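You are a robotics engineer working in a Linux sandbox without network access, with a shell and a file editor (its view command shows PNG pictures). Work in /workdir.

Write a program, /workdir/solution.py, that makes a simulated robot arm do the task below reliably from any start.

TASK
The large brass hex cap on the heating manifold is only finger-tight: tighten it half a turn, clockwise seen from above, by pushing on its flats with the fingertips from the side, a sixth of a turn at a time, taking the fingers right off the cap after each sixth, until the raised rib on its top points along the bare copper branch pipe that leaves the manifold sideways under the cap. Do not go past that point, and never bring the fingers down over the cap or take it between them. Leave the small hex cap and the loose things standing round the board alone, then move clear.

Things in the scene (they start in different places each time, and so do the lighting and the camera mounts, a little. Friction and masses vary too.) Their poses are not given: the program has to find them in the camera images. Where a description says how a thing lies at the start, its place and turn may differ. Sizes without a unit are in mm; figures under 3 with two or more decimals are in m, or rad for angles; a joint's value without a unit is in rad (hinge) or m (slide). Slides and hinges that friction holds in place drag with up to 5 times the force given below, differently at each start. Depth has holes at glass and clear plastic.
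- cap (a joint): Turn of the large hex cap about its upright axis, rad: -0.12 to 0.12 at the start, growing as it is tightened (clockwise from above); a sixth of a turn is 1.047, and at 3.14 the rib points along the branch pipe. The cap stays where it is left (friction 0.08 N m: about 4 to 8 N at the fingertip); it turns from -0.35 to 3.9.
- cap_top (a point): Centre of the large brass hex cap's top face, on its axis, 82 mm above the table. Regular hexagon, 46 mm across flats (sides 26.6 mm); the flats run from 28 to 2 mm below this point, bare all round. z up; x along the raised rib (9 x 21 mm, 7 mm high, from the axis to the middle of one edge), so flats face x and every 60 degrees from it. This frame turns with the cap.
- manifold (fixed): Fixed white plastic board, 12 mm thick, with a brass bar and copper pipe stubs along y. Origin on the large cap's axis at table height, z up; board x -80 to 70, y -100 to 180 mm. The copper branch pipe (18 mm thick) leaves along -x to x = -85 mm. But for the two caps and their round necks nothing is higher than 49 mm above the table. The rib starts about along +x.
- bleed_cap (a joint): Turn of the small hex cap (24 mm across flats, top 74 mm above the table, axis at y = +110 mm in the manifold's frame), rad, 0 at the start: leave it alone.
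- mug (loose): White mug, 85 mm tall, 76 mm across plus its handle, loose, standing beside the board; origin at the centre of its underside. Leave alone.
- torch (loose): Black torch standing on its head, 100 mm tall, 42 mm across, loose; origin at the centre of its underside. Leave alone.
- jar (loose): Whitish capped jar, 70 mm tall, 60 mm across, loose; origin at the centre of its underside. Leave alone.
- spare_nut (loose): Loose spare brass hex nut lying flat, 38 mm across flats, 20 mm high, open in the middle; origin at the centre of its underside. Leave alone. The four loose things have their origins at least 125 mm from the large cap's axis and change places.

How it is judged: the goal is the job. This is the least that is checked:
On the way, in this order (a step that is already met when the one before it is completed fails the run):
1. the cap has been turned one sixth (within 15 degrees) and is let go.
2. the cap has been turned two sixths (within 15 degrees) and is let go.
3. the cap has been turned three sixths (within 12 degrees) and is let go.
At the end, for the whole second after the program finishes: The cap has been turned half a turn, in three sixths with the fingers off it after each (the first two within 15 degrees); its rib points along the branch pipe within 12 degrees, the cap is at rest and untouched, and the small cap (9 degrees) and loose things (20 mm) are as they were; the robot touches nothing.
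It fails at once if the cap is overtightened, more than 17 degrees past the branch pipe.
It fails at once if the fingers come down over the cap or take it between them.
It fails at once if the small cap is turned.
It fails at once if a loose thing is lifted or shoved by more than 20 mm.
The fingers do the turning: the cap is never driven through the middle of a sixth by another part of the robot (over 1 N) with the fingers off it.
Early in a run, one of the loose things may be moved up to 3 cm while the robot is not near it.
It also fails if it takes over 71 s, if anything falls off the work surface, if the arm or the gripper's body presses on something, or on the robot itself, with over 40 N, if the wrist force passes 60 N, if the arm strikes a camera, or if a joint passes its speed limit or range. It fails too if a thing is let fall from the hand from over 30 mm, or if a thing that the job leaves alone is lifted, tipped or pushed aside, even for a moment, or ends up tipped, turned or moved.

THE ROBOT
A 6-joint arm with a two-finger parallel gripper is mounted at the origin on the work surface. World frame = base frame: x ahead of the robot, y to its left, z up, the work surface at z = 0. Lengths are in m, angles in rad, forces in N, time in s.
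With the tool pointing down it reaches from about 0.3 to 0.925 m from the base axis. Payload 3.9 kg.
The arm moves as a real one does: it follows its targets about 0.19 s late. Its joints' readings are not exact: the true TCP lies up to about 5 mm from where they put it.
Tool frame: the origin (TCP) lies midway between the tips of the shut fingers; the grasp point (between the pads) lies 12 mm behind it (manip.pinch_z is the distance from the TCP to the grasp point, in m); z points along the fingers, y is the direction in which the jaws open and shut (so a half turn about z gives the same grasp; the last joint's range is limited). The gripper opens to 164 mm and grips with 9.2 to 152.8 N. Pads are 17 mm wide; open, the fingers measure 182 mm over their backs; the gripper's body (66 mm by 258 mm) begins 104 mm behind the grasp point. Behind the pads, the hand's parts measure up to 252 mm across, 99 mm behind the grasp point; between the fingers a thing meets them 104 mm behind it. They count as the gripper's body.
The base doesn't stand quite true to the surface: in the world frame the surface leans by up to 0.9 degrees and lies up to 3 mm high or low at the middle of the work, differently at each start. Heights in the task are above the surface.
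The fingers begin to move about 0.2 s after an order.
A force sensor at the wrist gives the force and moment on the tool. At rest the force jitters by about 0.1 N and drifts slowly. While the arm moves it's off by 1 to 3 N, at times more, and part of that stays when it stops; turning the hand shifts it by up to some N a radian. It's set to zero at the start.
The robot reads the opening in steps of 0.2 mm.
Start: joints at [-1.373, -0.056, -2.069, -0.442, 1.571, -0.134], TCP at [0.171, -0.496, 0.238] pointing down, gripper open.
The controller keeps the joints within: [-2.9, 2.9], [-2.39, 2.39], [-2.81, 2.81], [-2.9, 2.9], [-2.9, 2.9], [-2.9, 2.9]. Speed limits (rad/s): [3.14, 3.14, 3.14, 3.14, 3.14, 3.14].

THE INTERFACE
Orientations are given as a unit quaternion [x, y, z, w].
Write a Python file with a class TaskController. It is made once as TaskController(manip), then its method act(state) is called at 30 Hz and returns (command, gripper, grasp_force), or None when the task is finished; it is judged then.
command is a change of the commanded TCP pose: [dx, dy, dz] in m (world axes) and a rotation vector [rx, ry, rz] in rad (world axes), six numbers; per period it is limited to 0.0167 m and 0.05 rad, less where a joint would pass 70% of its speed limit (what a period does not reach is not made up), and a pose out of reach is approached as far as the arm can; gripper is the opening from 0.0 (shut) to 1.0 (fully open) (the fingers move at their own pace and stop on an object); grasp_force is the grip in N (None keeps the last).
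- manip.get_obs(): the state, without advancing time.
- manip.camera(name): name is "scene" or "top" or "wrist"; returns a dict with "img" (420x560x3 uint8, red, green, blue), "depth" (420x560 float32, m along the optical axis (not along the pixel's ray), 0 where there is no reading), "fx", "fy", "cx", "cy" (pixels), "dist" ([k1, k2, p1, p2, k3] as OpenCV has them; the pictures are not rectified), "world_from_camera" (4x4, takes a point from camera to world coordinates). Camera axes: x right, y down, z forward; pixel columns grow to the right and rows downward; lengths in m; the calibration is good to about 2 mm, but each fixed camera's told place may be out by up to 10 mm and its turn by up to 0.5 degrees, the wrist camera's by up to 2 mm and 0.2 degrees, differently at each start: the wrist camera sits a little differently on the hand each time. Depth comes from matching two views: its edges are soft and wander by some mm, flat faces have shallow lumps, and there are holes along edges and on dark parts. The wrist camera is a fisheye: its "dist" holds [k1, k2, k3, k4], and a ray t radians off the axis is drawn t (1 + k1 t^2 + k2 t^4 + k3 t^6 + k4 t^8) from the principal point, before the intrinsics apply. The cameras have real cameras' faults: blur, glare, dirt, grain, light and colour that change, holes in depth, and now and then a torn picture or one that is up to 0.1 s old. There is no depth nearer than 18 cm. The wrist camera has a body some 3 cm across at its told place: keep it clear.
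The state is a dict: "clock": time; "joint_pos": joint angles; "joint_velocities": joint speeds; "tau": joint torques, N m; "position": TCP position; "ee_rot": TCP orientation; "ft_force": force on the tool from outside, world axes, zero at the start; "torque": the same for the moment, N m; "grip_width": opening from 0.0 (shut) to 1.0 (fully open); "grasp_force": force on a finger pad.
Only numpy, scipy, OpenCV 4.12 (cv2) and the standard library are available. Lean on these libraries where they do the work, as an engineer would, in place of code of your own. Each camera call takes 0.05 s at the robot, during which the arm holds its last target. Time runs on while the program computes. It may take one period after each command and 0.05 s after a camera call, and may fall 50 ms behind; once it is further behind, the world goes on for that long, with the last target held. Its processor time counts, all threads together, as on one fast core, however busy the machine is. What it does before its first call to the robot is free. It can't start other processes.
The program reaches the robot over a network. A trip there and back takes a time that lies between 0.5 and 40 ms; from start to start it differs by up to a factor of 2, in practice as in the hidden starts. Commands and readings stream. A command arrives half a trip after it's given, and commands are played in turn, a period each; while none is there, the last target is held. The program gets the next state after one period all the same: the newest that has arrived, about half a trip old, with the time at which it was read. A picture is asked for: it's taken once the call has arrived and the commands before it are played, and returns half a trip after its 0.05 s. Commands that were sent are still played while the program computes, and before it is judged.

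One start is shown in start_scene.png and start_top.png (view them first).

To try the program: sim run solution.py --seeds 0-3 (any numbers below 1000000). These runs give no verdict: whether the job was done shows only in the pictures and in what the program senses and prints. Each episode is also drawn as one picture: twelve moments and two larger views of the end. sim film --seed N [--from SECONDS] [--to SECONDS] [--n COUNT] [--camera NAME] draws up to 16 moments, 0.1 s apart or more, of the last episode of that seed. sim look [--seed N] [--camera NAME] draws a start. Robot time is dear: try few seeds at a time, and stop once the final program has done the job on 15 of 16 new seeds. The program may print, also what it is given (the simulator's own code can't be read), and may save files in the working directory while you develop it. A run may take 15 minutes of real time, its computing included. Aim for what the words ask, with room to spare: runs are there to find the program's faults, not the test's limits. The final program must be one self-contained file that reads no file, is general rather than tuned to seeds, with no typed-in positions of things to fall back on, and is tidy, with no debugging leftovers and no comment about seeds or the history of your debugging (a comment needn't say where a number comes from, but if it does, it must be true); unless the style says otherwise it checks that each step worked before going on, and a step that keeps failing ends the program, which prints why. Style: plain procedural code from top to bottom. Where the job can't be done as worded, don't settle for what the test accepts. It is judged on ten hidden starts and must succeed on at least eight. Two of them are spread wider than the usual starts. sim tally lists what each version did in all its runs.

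View /workdir/start_scene.png

View /workdir/start_top.png

```bash
cd /workdir; ls -la; sim --help; sim run --help; sim look --help; sim film --help; nproc; python3 -V
```

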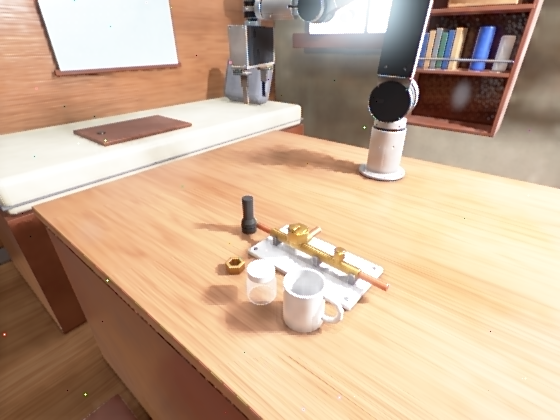

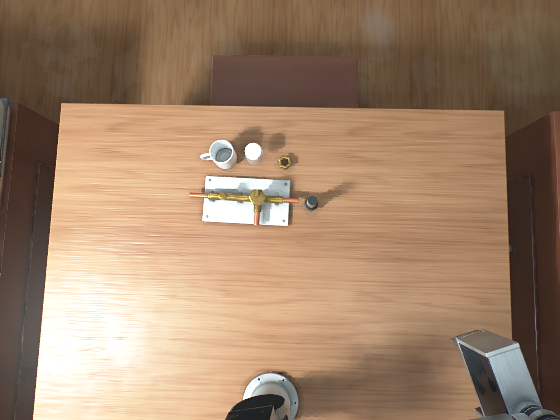

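```text
total 496
drwxr-xr-x  3 agent agent   4096 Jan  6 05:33 .
drwxr-xr-x 23 root  root    4096 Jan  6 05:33 ..
drwxr-xr-x  2 agent agent   4096 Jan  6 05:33 pics
-rw-r--r--  1 agent agent 281280 Jan  1  1970 start_scene.png
-rw-r--r--  1 agent agent 211854 Jan  1  1970 start_top.png
usage: sim [-h] {run,look,film,tally} ...

positional arguments:
  {run,look,film,tally}

options:
  -h, --help            show this help message and exit
usage: sim run [-h] [--seeds SEEDS] [--film] program

positional arguments:
  program

options:
  -h, --help     show this help message and exit
  --seeds SEEDS
  --film
usage: sim look [-h] [--seed SEED] [--camera CAMERA]

options:
  -h, --help       show this help message and exit
  --seed SEED
  --camera CAMERA
usage: sim film [-h] [--seed SEED] [--from START] [--to STOP] [--n N]
                [--camera CAMERA]

options:
  -h, --help       show this help message and exit
  --seed SEED
  --from START
  --to STOP
  --n N
  --camera CAMERA
4
Python 3.13.15
```

```bash
cd /workdir; for s in 1 2 3 4 5 6; do sim look --seed $s --camera top; done; sim look --seed 1 --camera wrist;  sim look --seed 1 --camera scene; ls pics; sim tally
```

```text
picture: /workdir/pics/look_1.png
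picture: /workdir/pics/look_2.png
picture: /workdir/pics/look_3.png
picture: /workdir/pics/look_4.png
picture: /workdir/pics/look_5.png
picture: /workdir/pics/look_6.png
picture: /workdir/pics/look_7.png
picture: /workdir/pics/look_8.png
look_1.png
look_2.png
look_3.png
look_4.png
look_5.png
look_6.png
look_7.png
look_8.png
no runs yet
```

```bash
cd /workdir; python3 -c "
import cv2,numpy as np
im=[cv2.imread(f'pics/look_{i}.png') for i in range(1,9)]
print([i.shape for i in im])
im.append(im[0]*0)
cv2.imwrite('m.png',np.vstack([np.hstack(im[i:i+3]) for i in (0,3,6)]))"
```

View /workdir/m.png

```text
[(420, 560, 3), (420, 560, 3), (420, 560, 3), (420, 560, 3), (420, 560, 3), (420, 560, 3), (420, 560, 3), (420, 560, 3)]
```

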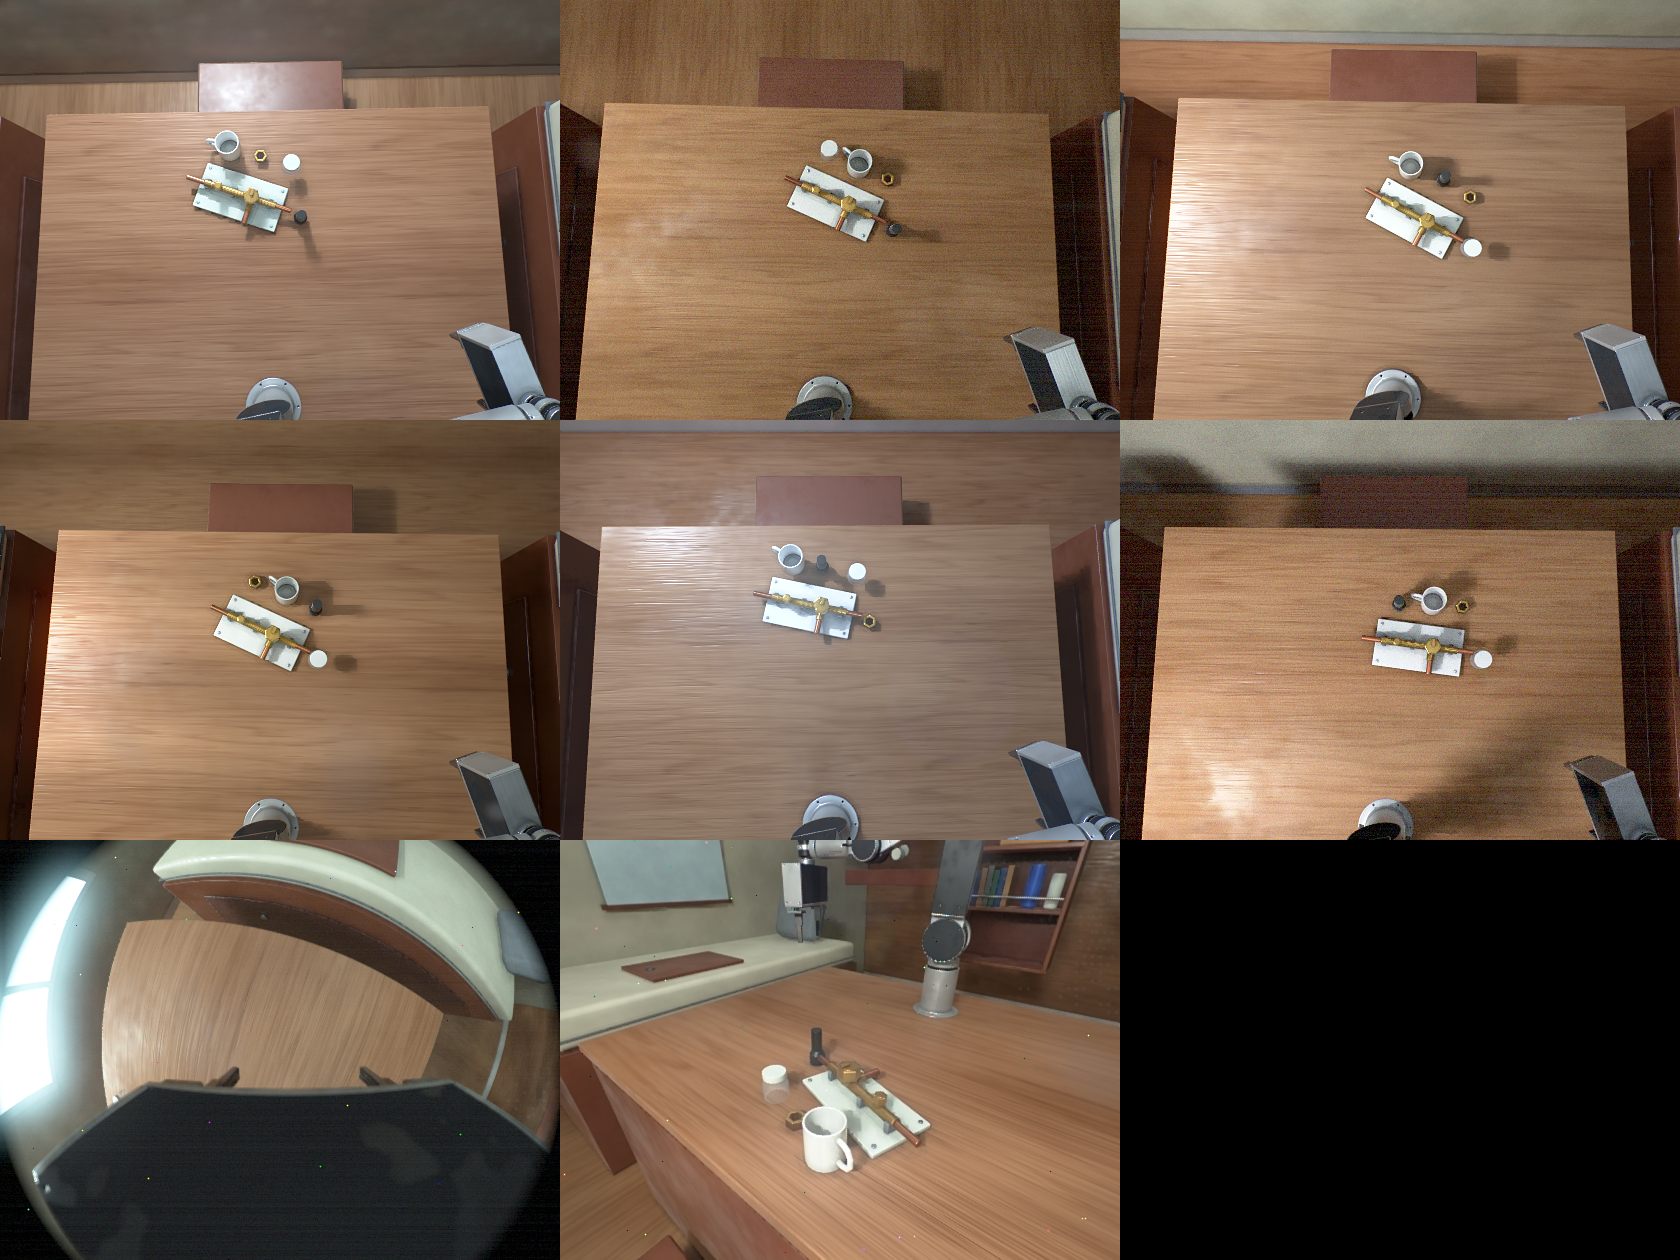

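```bash
mkdir -p /workdir/dev/data; cd /workdir; cat > dev/grab.py <<'E'
import numpy as np, pickle, time
from scipy.spatial.transform import Rotation as R
class TaskController:
    def __init__(s, manip):
        s.m=manip; s.g=s.run(); s.st=None
    def act(s, st):
        s.st=st
        return next(s.g,None)
    def go(s,p,r,n):
        p0,r0=s.p,s.r
        dv=(r*r0.inv()).as_rotvec()
        f=lambda t:t*t*(3-2*t)
        for i in range(n):
            d=f((i+1)/n)-f(i/n)
            yield (np.r_[(p-p0)*d,dv*d],0.0,40.)
        s.p,s.r=p,r
        for i in range(15): yield (np.zeros(6),0.0,40.)
    def run(s):
        st=s.st; s.p=np.array(st['position']); s.r=R.from_quat(st['ee_rot'])
        print(st, s.r.as_matrix(), s.m.pinch_z, [a for a in dir(s.m) if a[0]!='_'])
        D={'st0':st}
        for c in ('top','scene','wrist'):
            D[c]=s.m.camera(c); print(c,{k:v for k,v in D[c].items() if k not in('img','depth')})
        r=R.from_euler('z',1.2393)*s.r
        yield from s.go(np.array([.5,0,.22]),r,70)
        D['w1']=s.m.camera('wrist'); D['s1']=s.m.camera('scene'); D['st1']=s.st
        print(s.st, D['w1']['world_from_camera'])
        yield from s.go(np.array([.52,0,.13]),r,20)
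        D['w2']=s.m.camera('wrist'); D['s2']=s.m.camera('scene'); D['st2']=s.st
        pickle.dump(D,open('/workdir/dev/data/g%d.pkl'%(time.time()*10%1e7),'wb'))
E
sim run dev/grab.py --seeds 1; ls dev/data
```

```text
seed 1: ran (5.85 s)
  peaks (forces smoothed over 0.04 s; joint_speed as a share of its limit): {'wrist_N': 1.81, 'joint_speed': 0.29}
  printed:
    {'clock': 0.0, 'joint_pos': array([-1.3732036 , -0.05597729, -2.06896416, -0.44137737,  1.57079544,
           -0.13419871]), 'joint_velocities': array([ 7.36265186e-05,  2.57717859e-04, -3.93754330e-04,  8.96132207e-04,
            1.55884277e-03,  1.27265720e-03]), 'tau': array([ 3.43947223e-01, -2.66508486e+01,  3.31922135e+01, -7.80128292e+00,
            5.56704527e-02,  1.73771303e-02]), 'position': array([ 0.17096863, -0.4962175 ,  0.23820233]), 'ee_rot': array([ 8.14167386e-01, -5.80630091e-01, -2.96768998e-04, -2.77918779e-04]), 'ft_force': array([0., 0., 0.]), 'torque': array([0.00472653, 0.00315084, 0.00178101]), 'grasp_force': 0.0, 'grip_width': 0.9994392295501645} [[ 3.25737218e-01 -9.45460332e-01 -1.60503266e-04]
     [-9.45460002e-01 -3.25737240e-01  7.97170832e-04]
     [-8.05975290e-04 -1.07918791e-04 -9.99999669e-01]] 0.0115 ['MotionError', 'camera', 'get_obs', 'pinch_z']
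    top {'fx': 380.340625, 'fy': 380.340625, 'cx': 280.6375, 'cy': 210.405625, 'dist': array([0., 0., 0., 0., 0.]), 'world_from_camera': array([[-0.01997304, -0.99353942,  0.11171614,  0.45962234],
           [-0.99978916,  0.02038034,  0.00250496, -0.0249767 ],
           [-0.00476559, -0.11164255, -0.993737  ,  1.23113659],
           [ 0.        ,  0.        ,  0.        ,  1.        ]])}
    scene {'fx': 305.08333333333337, 'fy': 305.08333333333337, 'cx': 279.7916666666667, 'cy': 209.79166666666666, 'dist': array([0., 0., 0., 0., 0.]), 'world_from_camera': array([[-0.61386615,  0.37496645, -0.69467151,  1.11511928],
           [ 0.78926046,  0.30866337, -0.53084353,  0.38644708],
           [ 0.01537114, -0.87414363, -0.48542419,  0.42961016],
           [ 0.        ,  0.        ,  0.        ,  1.        ]])}
    wrist {'fx': 187.18875, 'fy': 187.51250000000002, 'cx': 290.315, 'cy': 212.83375, 'dist': array([-0.01815, -0.00661,  0.00139, -0.0001 ]), 'world_from_camera': array([[-9.45224302e-01, -3.17228962e-01, -7.69207707e-02,
             2.10418915e-01],
           [-3.26420959e-01,  9.19046596e-01,  2.20913356e-01,
            -5.70087622e-01],
           [ 6.13657925e-04,  2.33921224e-01, -9.72255360e-01,
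             4.72247299e-01],
           [ 0.00000000e+00,  0.00000000e+00,  0.00000000e+00,
             1.00000000e+00]])}
    {'clock': 3.0583, 'joint_pos': array([-0.14165588, -0.09617362, -2.16210062, -0.49501707,  1.57079756,
           -0.14153306]), 'joint_velocities': array([ 0.00190802,  0.00169622,  0.00233237, -0.00081587,  0.00075848,
            0.00037963]), 'tau': array([ 2.71553361e+00, -1.91296685e+01,  3.27067122e+01, -8.70289421e+00,
           -1.04769984e-02, -2.90496204e-01]), 'position': array([ 4.99842810e-01, -3.42160884e-04,  2.20272673e-01]), 'ee_rot': array([ 9.99999997e-01, -6.14117075e-05, -5.61483569e-05, -8.62550813e-06]), 'ft_force': array([0.12392646, 0.55173671, 0.04475079]), 'torque': array([ 0.02527146, -0.02323906,  0.0129371 ]), 'grasp_force': 0.0, 'grip_width': 0.0027307082774594657} [[ 6.48618347e-04 -9.72412287e-01 -2.33267923e-01  5.82390967e-01]
     [-9.99999545e-01 -4.67529645e-04 -8.31603756e-04  1.29298649e-02]
     [ 6.99602041e-04  2.33268357e-01 -9.72412147e-01  4.54354177e-01]
     [ 0.00000000e+00  0.00000000e+00  0.00000000e+00  1.00000000e+00]]
seed 1 drawn, picture: /workdir/pics/film_1_1.png
1 run
g2136708.pkl
```

```bash
cd /workdir; python3 -c "
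import cv2,numpy as np,pickle,glob
D=pickle.load(open(glob.glob('dev/data/g*')[0],'rb'))
def dv(d,a,b): 
    o=cv2.applyColorMap(np.uint8(np.clip((d-a)/(b-a),0,1)*255),cv2.COLORMAP_TURBO);o[d==0]=0;return o
r=[]
for k in ('w1','w2'):
    r.append(np.hstack([cv2.resize(x[40:300,130:450],None,fx=2.5,fy=2.5,interpolation=cv2.INTER_CUBIC) for x in (D[k]['img'][...,::-1],dv(D[k]['depth'],.2,.5))]))
cv2.imwrite('m.png',np.vstack(r))
cv2.imwrite('m2.png',np.hstack([cv2.resize(D['s2']['img'][50:330,170:420,::-1],None,fx=3,fy=3,interpolation=cv2.INTER_CUBIC),cv2.resize(dv(D['top']['depth'],1.1,1.3)[50:330,120:370],None,fx=3,fy=3)]))
"
```

View /workdir/m.png

View /workdir/m2.png

View /workdir/pics/film_1_1.png

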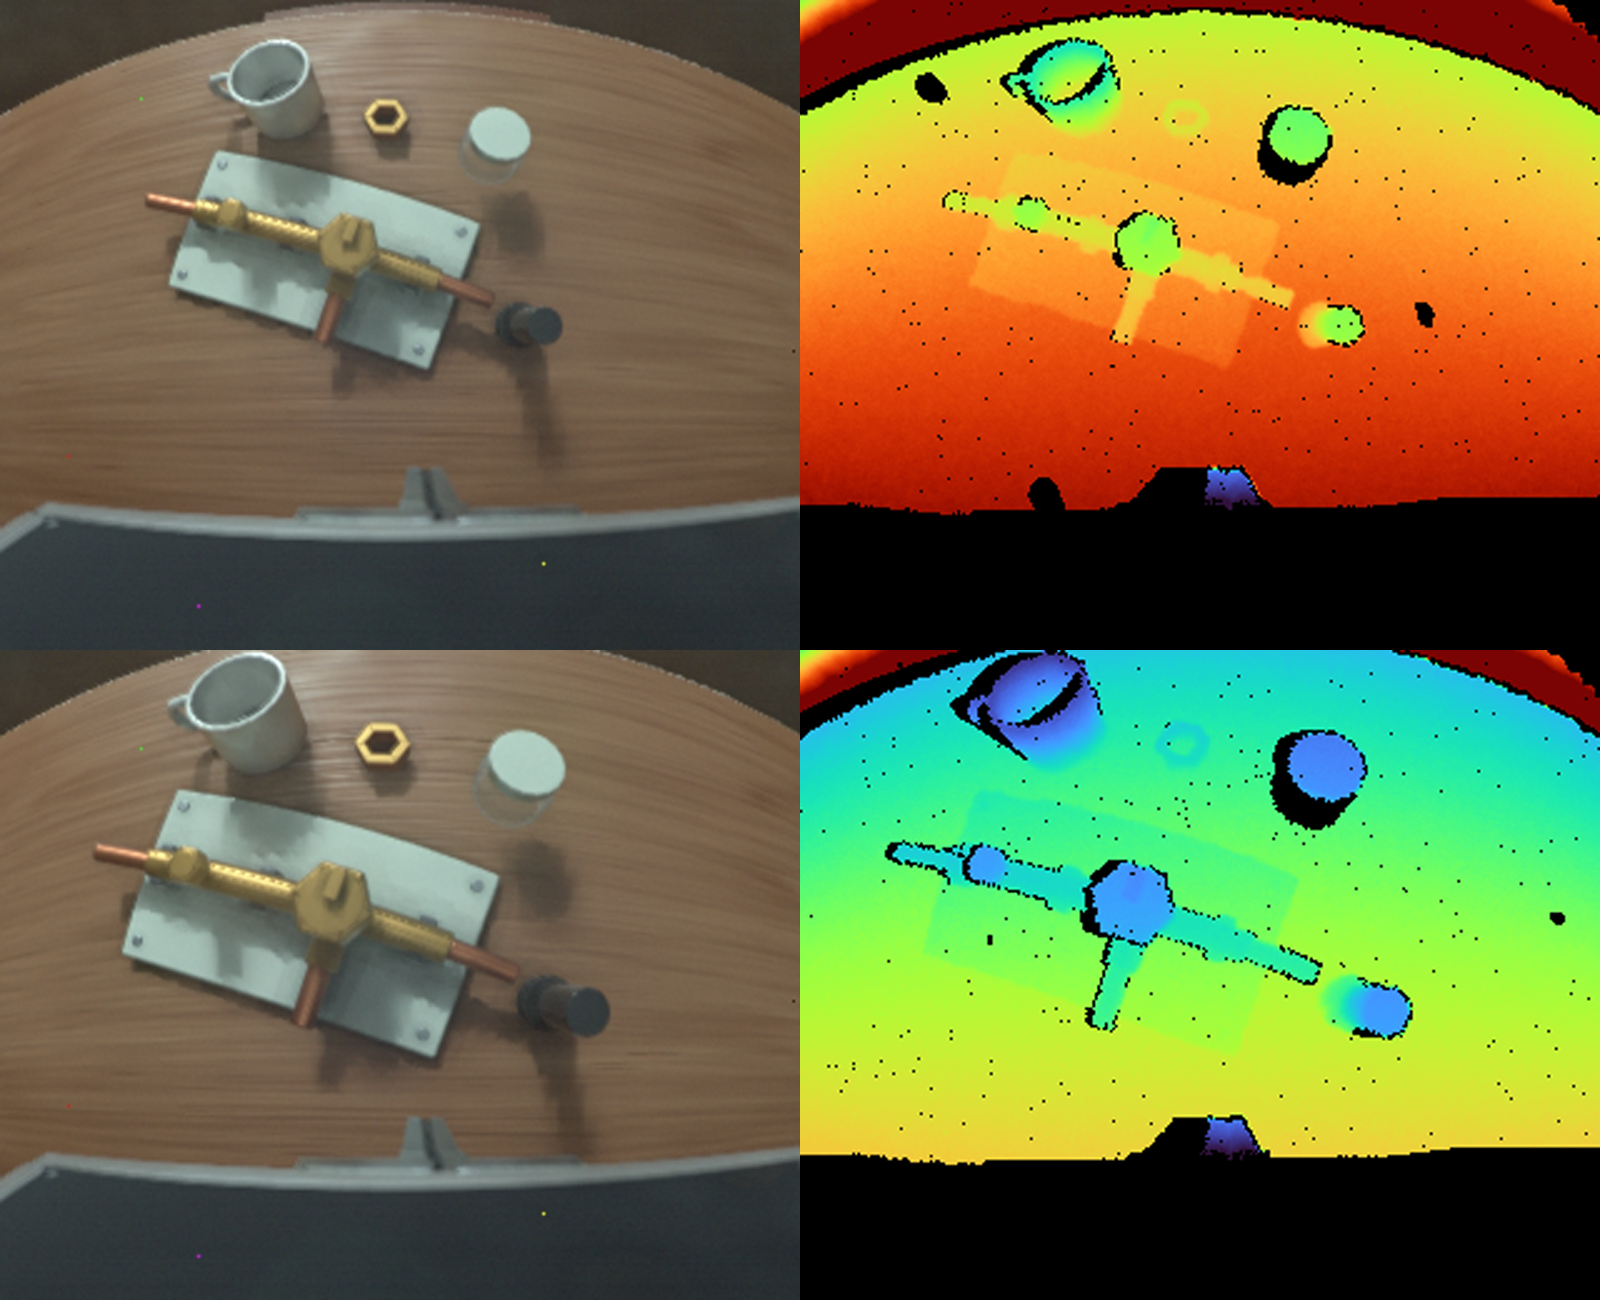

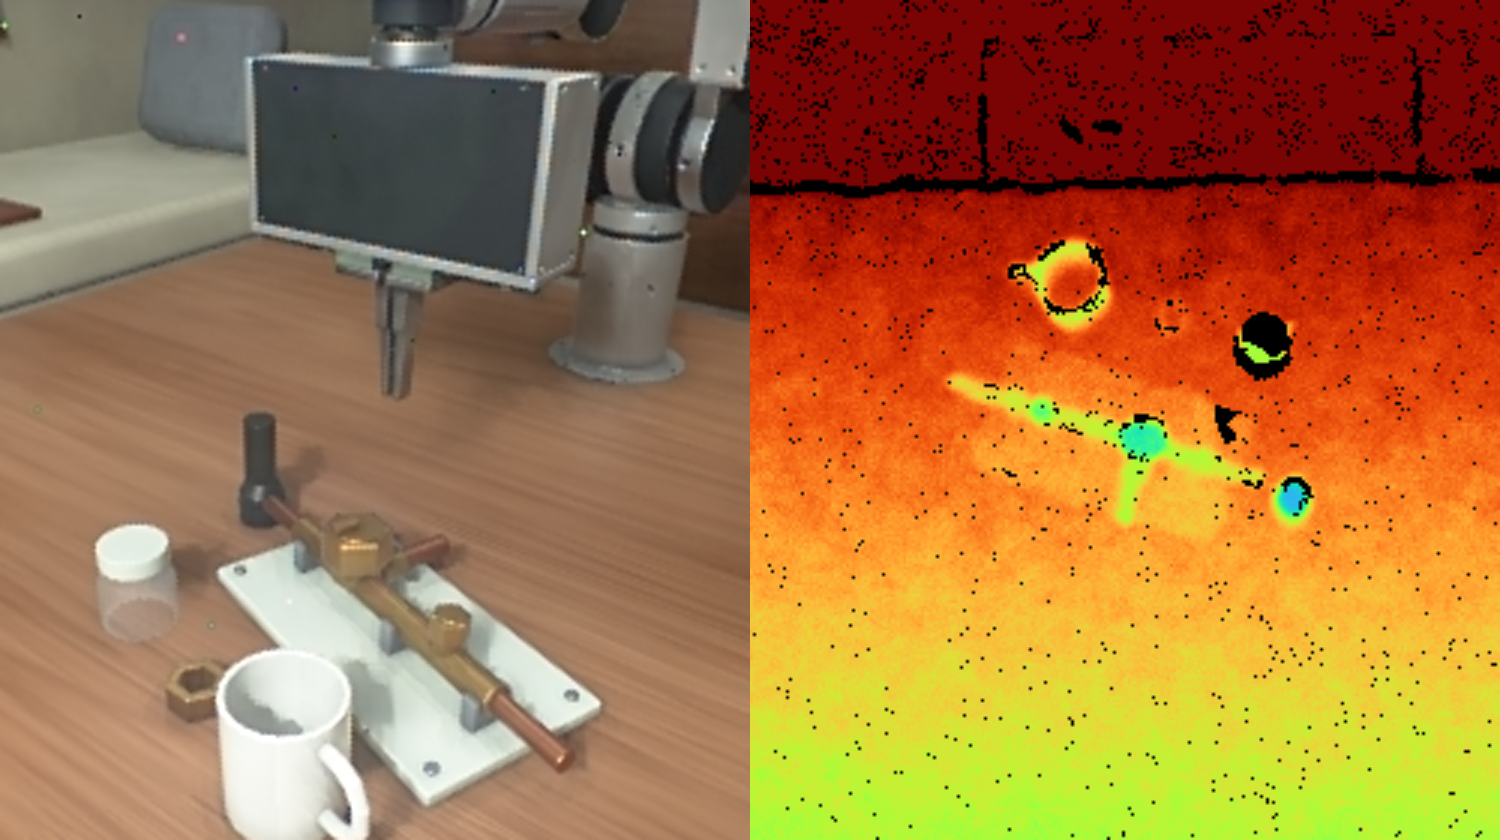

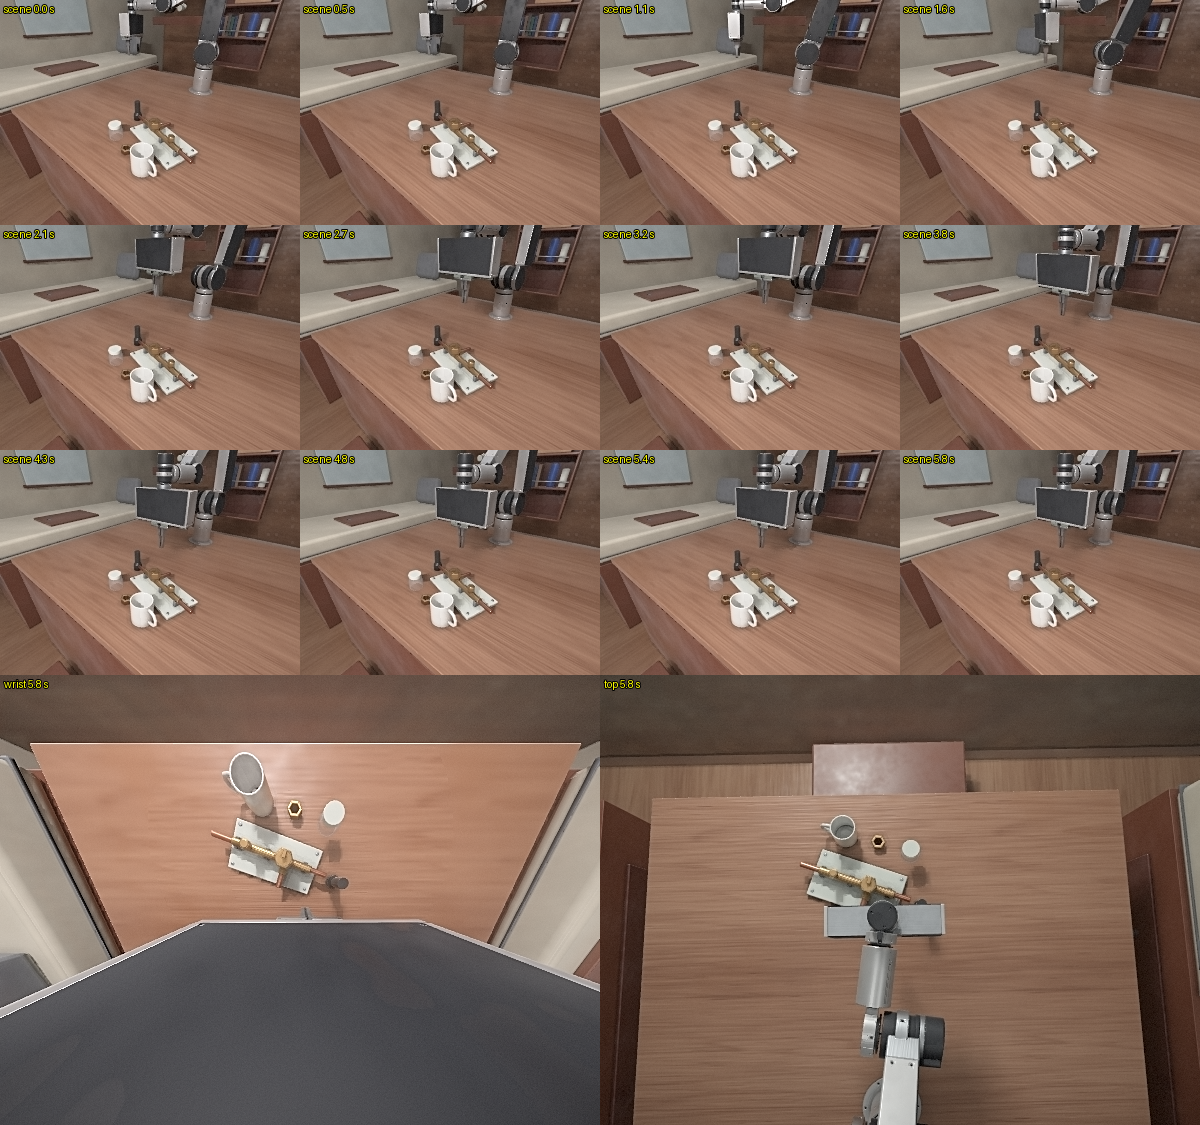

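```bash
cd /workdir; cat > dev/a1.py <<'E'
import cv2,numpy as np,pickle,glob
from scipy.spatial.transform import Rotation as R
D=pickle.load(open(glob.glob('dev/data/g*')[0],'rb'))
def cloud(f):
    v,u=np.nonzero(f['depth']>0); z=f['depth'][v,u]
    K=np.array([[f['fx'],0,f['cx']],[0,f['fy'],f['cy']],[0,0,1]])
    px=np.c_[u,v].astype(float)[:,None]
    if len(f['dist'])==4:
        k=np.hypot(u-f['cx'],v-f['cy'])<200; px=px[k]; z=z[k]
        n=cv2.fisheye.undistortPoints(px,K,f['dist'])[:,0]
    else: n=cv2.undistortPoints(px,K,f['dist'])[:,0]
    P=np.c_[n*z[:,None],z]; T=f['world_from_camera']
    return P@T[:3,:3].T+T[:3,3]
from scipy.spatial import cKDTree
out=[]
for k in ('top','w1','w2'):
    P=cloud(D[k]); P=P[(abs(P[:,0]-.63)<.25)&(abs(P[:,1]-.08)<.3)]
    m=abs(P[:,2])<.02
    for t in (.006,.004,.003):
        c=np.linalg.lstsq(np.c_[P[m,:2],np.ones(m.sum())],P[m,2],rcond=None)[0]; h=P[:,2]-P[:,:2]@c[:2]-c[2]; m=abs(h)<t
    print(k,c,h[m].std())
    X,Y=np.meshgrid(np.arange(.83,.45,-.0007),np.arange(.3,-.12,-.0007),indexing='ij')
    d,i=cKDTree(P[:,:2]).query(np.c_[X.ravel(),Y.ravel()]); H=h[i].reshape(X.shape)
    o=cv2.applyColorMap(np.uint8(np.clip(H/.1,0,1)*255),cv2.COLORMAP_TURBO); o[d.reshape(X.shape)>.004]=0; out.append(o)
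    cap=(h>.07)&(np.hypot(P[:,0]-.63,P[:,1]-.06)<.05); C=P[cap].mean(0); print(C,np.median(h[cap]),np.percentile(h[cap],95))
    if k=='w2':
        a=-.29; Q=(P[:,:2]-C[:2])@np.array([[np.cos(a),-np.sin(a)],[np.sin(a),np.cos(a)]])
        for y in np.arange(-.14,.24,.01):
            s=(abs(Q[:,1]-y)<.005)&(abs(Q[:,0])<.03)&(h>.025)
            if s.any(): print('%.0f'%(y*1e3),np.round(1e3*np.array([Q[s,0].min(),Q[s,0].max(),np.percentile(h[s],80)])))
        for x in np.arange(-.1,0,.01):
            s=(abs(Q[:,0]-x)<.005)&(abs(Q[:,1])<.03)&(h>.025)
            if s.any(): print('x%.0f'%(x*1e3),np.round(1e3*np.array([Q[s,1].min(),Q[s,1].max(),np.percentile(h[s],80)])))
cv2.imwrite('m.png',np.hstack(out))
f=D['w2'];st=D['st2'];Rt=R.from_quat(st['ee_rot']).as_matrix()
print('cam in tool',Rt.T@(f['world_from_camera'][:3,3]-st['position']))
cv2.imwrite('m2.png',cv2.resize(f['img'][210:260,270:330,::-1],None,fx=12,fy=12,interpolation=cv2.INTER_CUBIC))
E
python3 dev/a1.py
```

View /workdir/m.png

View /workdir/m2.png

```text
top [-0.01134234  0.00795795 -0.00493371] 0.0016485687810335135
[0.63736957 0.07048225 0.06801518] 0.07931893641115345 0.08645992278167525
w1 [-0.00773463 -0.00231535  0.0051637 ] 0.001183956311868289
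[0.64656418 0.05524193 0.08250666] 0.08268423836709268 0.08940264627786508
w2 [-0.00761566 -0.00206821  0.00546319] 0.0009959532875014373
[0.64611353 0.05509829 0.08315761] 0.08251701106728529 0.08954384927839465
-140 [-21. -12.  30.]
-130 [-12.   1.  44.]
-120 [-13.   2.  44.]
-110 [-12.   5.  44.]
-100 [-12.   5.  45.]
-90 [-13.   5.  44.]
-80 [-14.   7.  46.]
-70 [-17.  10.  48.]
-60 [-19.  16.  47.]
-50 [-18.  13.  47.]
-40 [-13.  11.  48.]
-30 [-12.  11.  48.]
-20 [-18.  17.  82.]
-10 [-30.  25.  83.]
0 [-30.  30.  89.]
10 [-30.  28.  83.]
20 [-16.  25.  83.]
30 [ 2.  6. 82.]
40 [-9. 15. 48.]
50 [-9. 19. 48.]
60 [-12.  23.  47.]
70 [-12.  22.  48.]
80 [-6. 17. 48.]
90 [-6. 18. 48.]
100 [-6. 18. 72.]
110 [-5. 20. 75.]
120 [-5. 24. 75.]
130 [23. 27. 44.]
140 [-6. 27. 47.]
150 [-8. 24. 48.]
160 [-8. 27. 48.]
170 [ 2. 16. 45.]
180 [ 4. 16. 44.]
190 [ 5. 19. 44.]
200 [ 5. 18. 44.]
210 [ 5. 19. 44.]
220 [ 4. 17. 44.]
230 [ 8. 21. 36.]
x-90 [-2.  7. 38.]
x-80 [-2. 11. 45.]
x-70 [-3. 15. 45.]
x-60 [-4. 13. 45.]
x-50 [-3. 14. 45.]
x-40 [-8. 14. 47.]
x-30 [-9. 14. 48.]
x-20 [-16.  19.  82.]
x-10 [-30.  23.  83.]
cam in tool [ 0.0824891  -0.01326401 -0.23402898]
```

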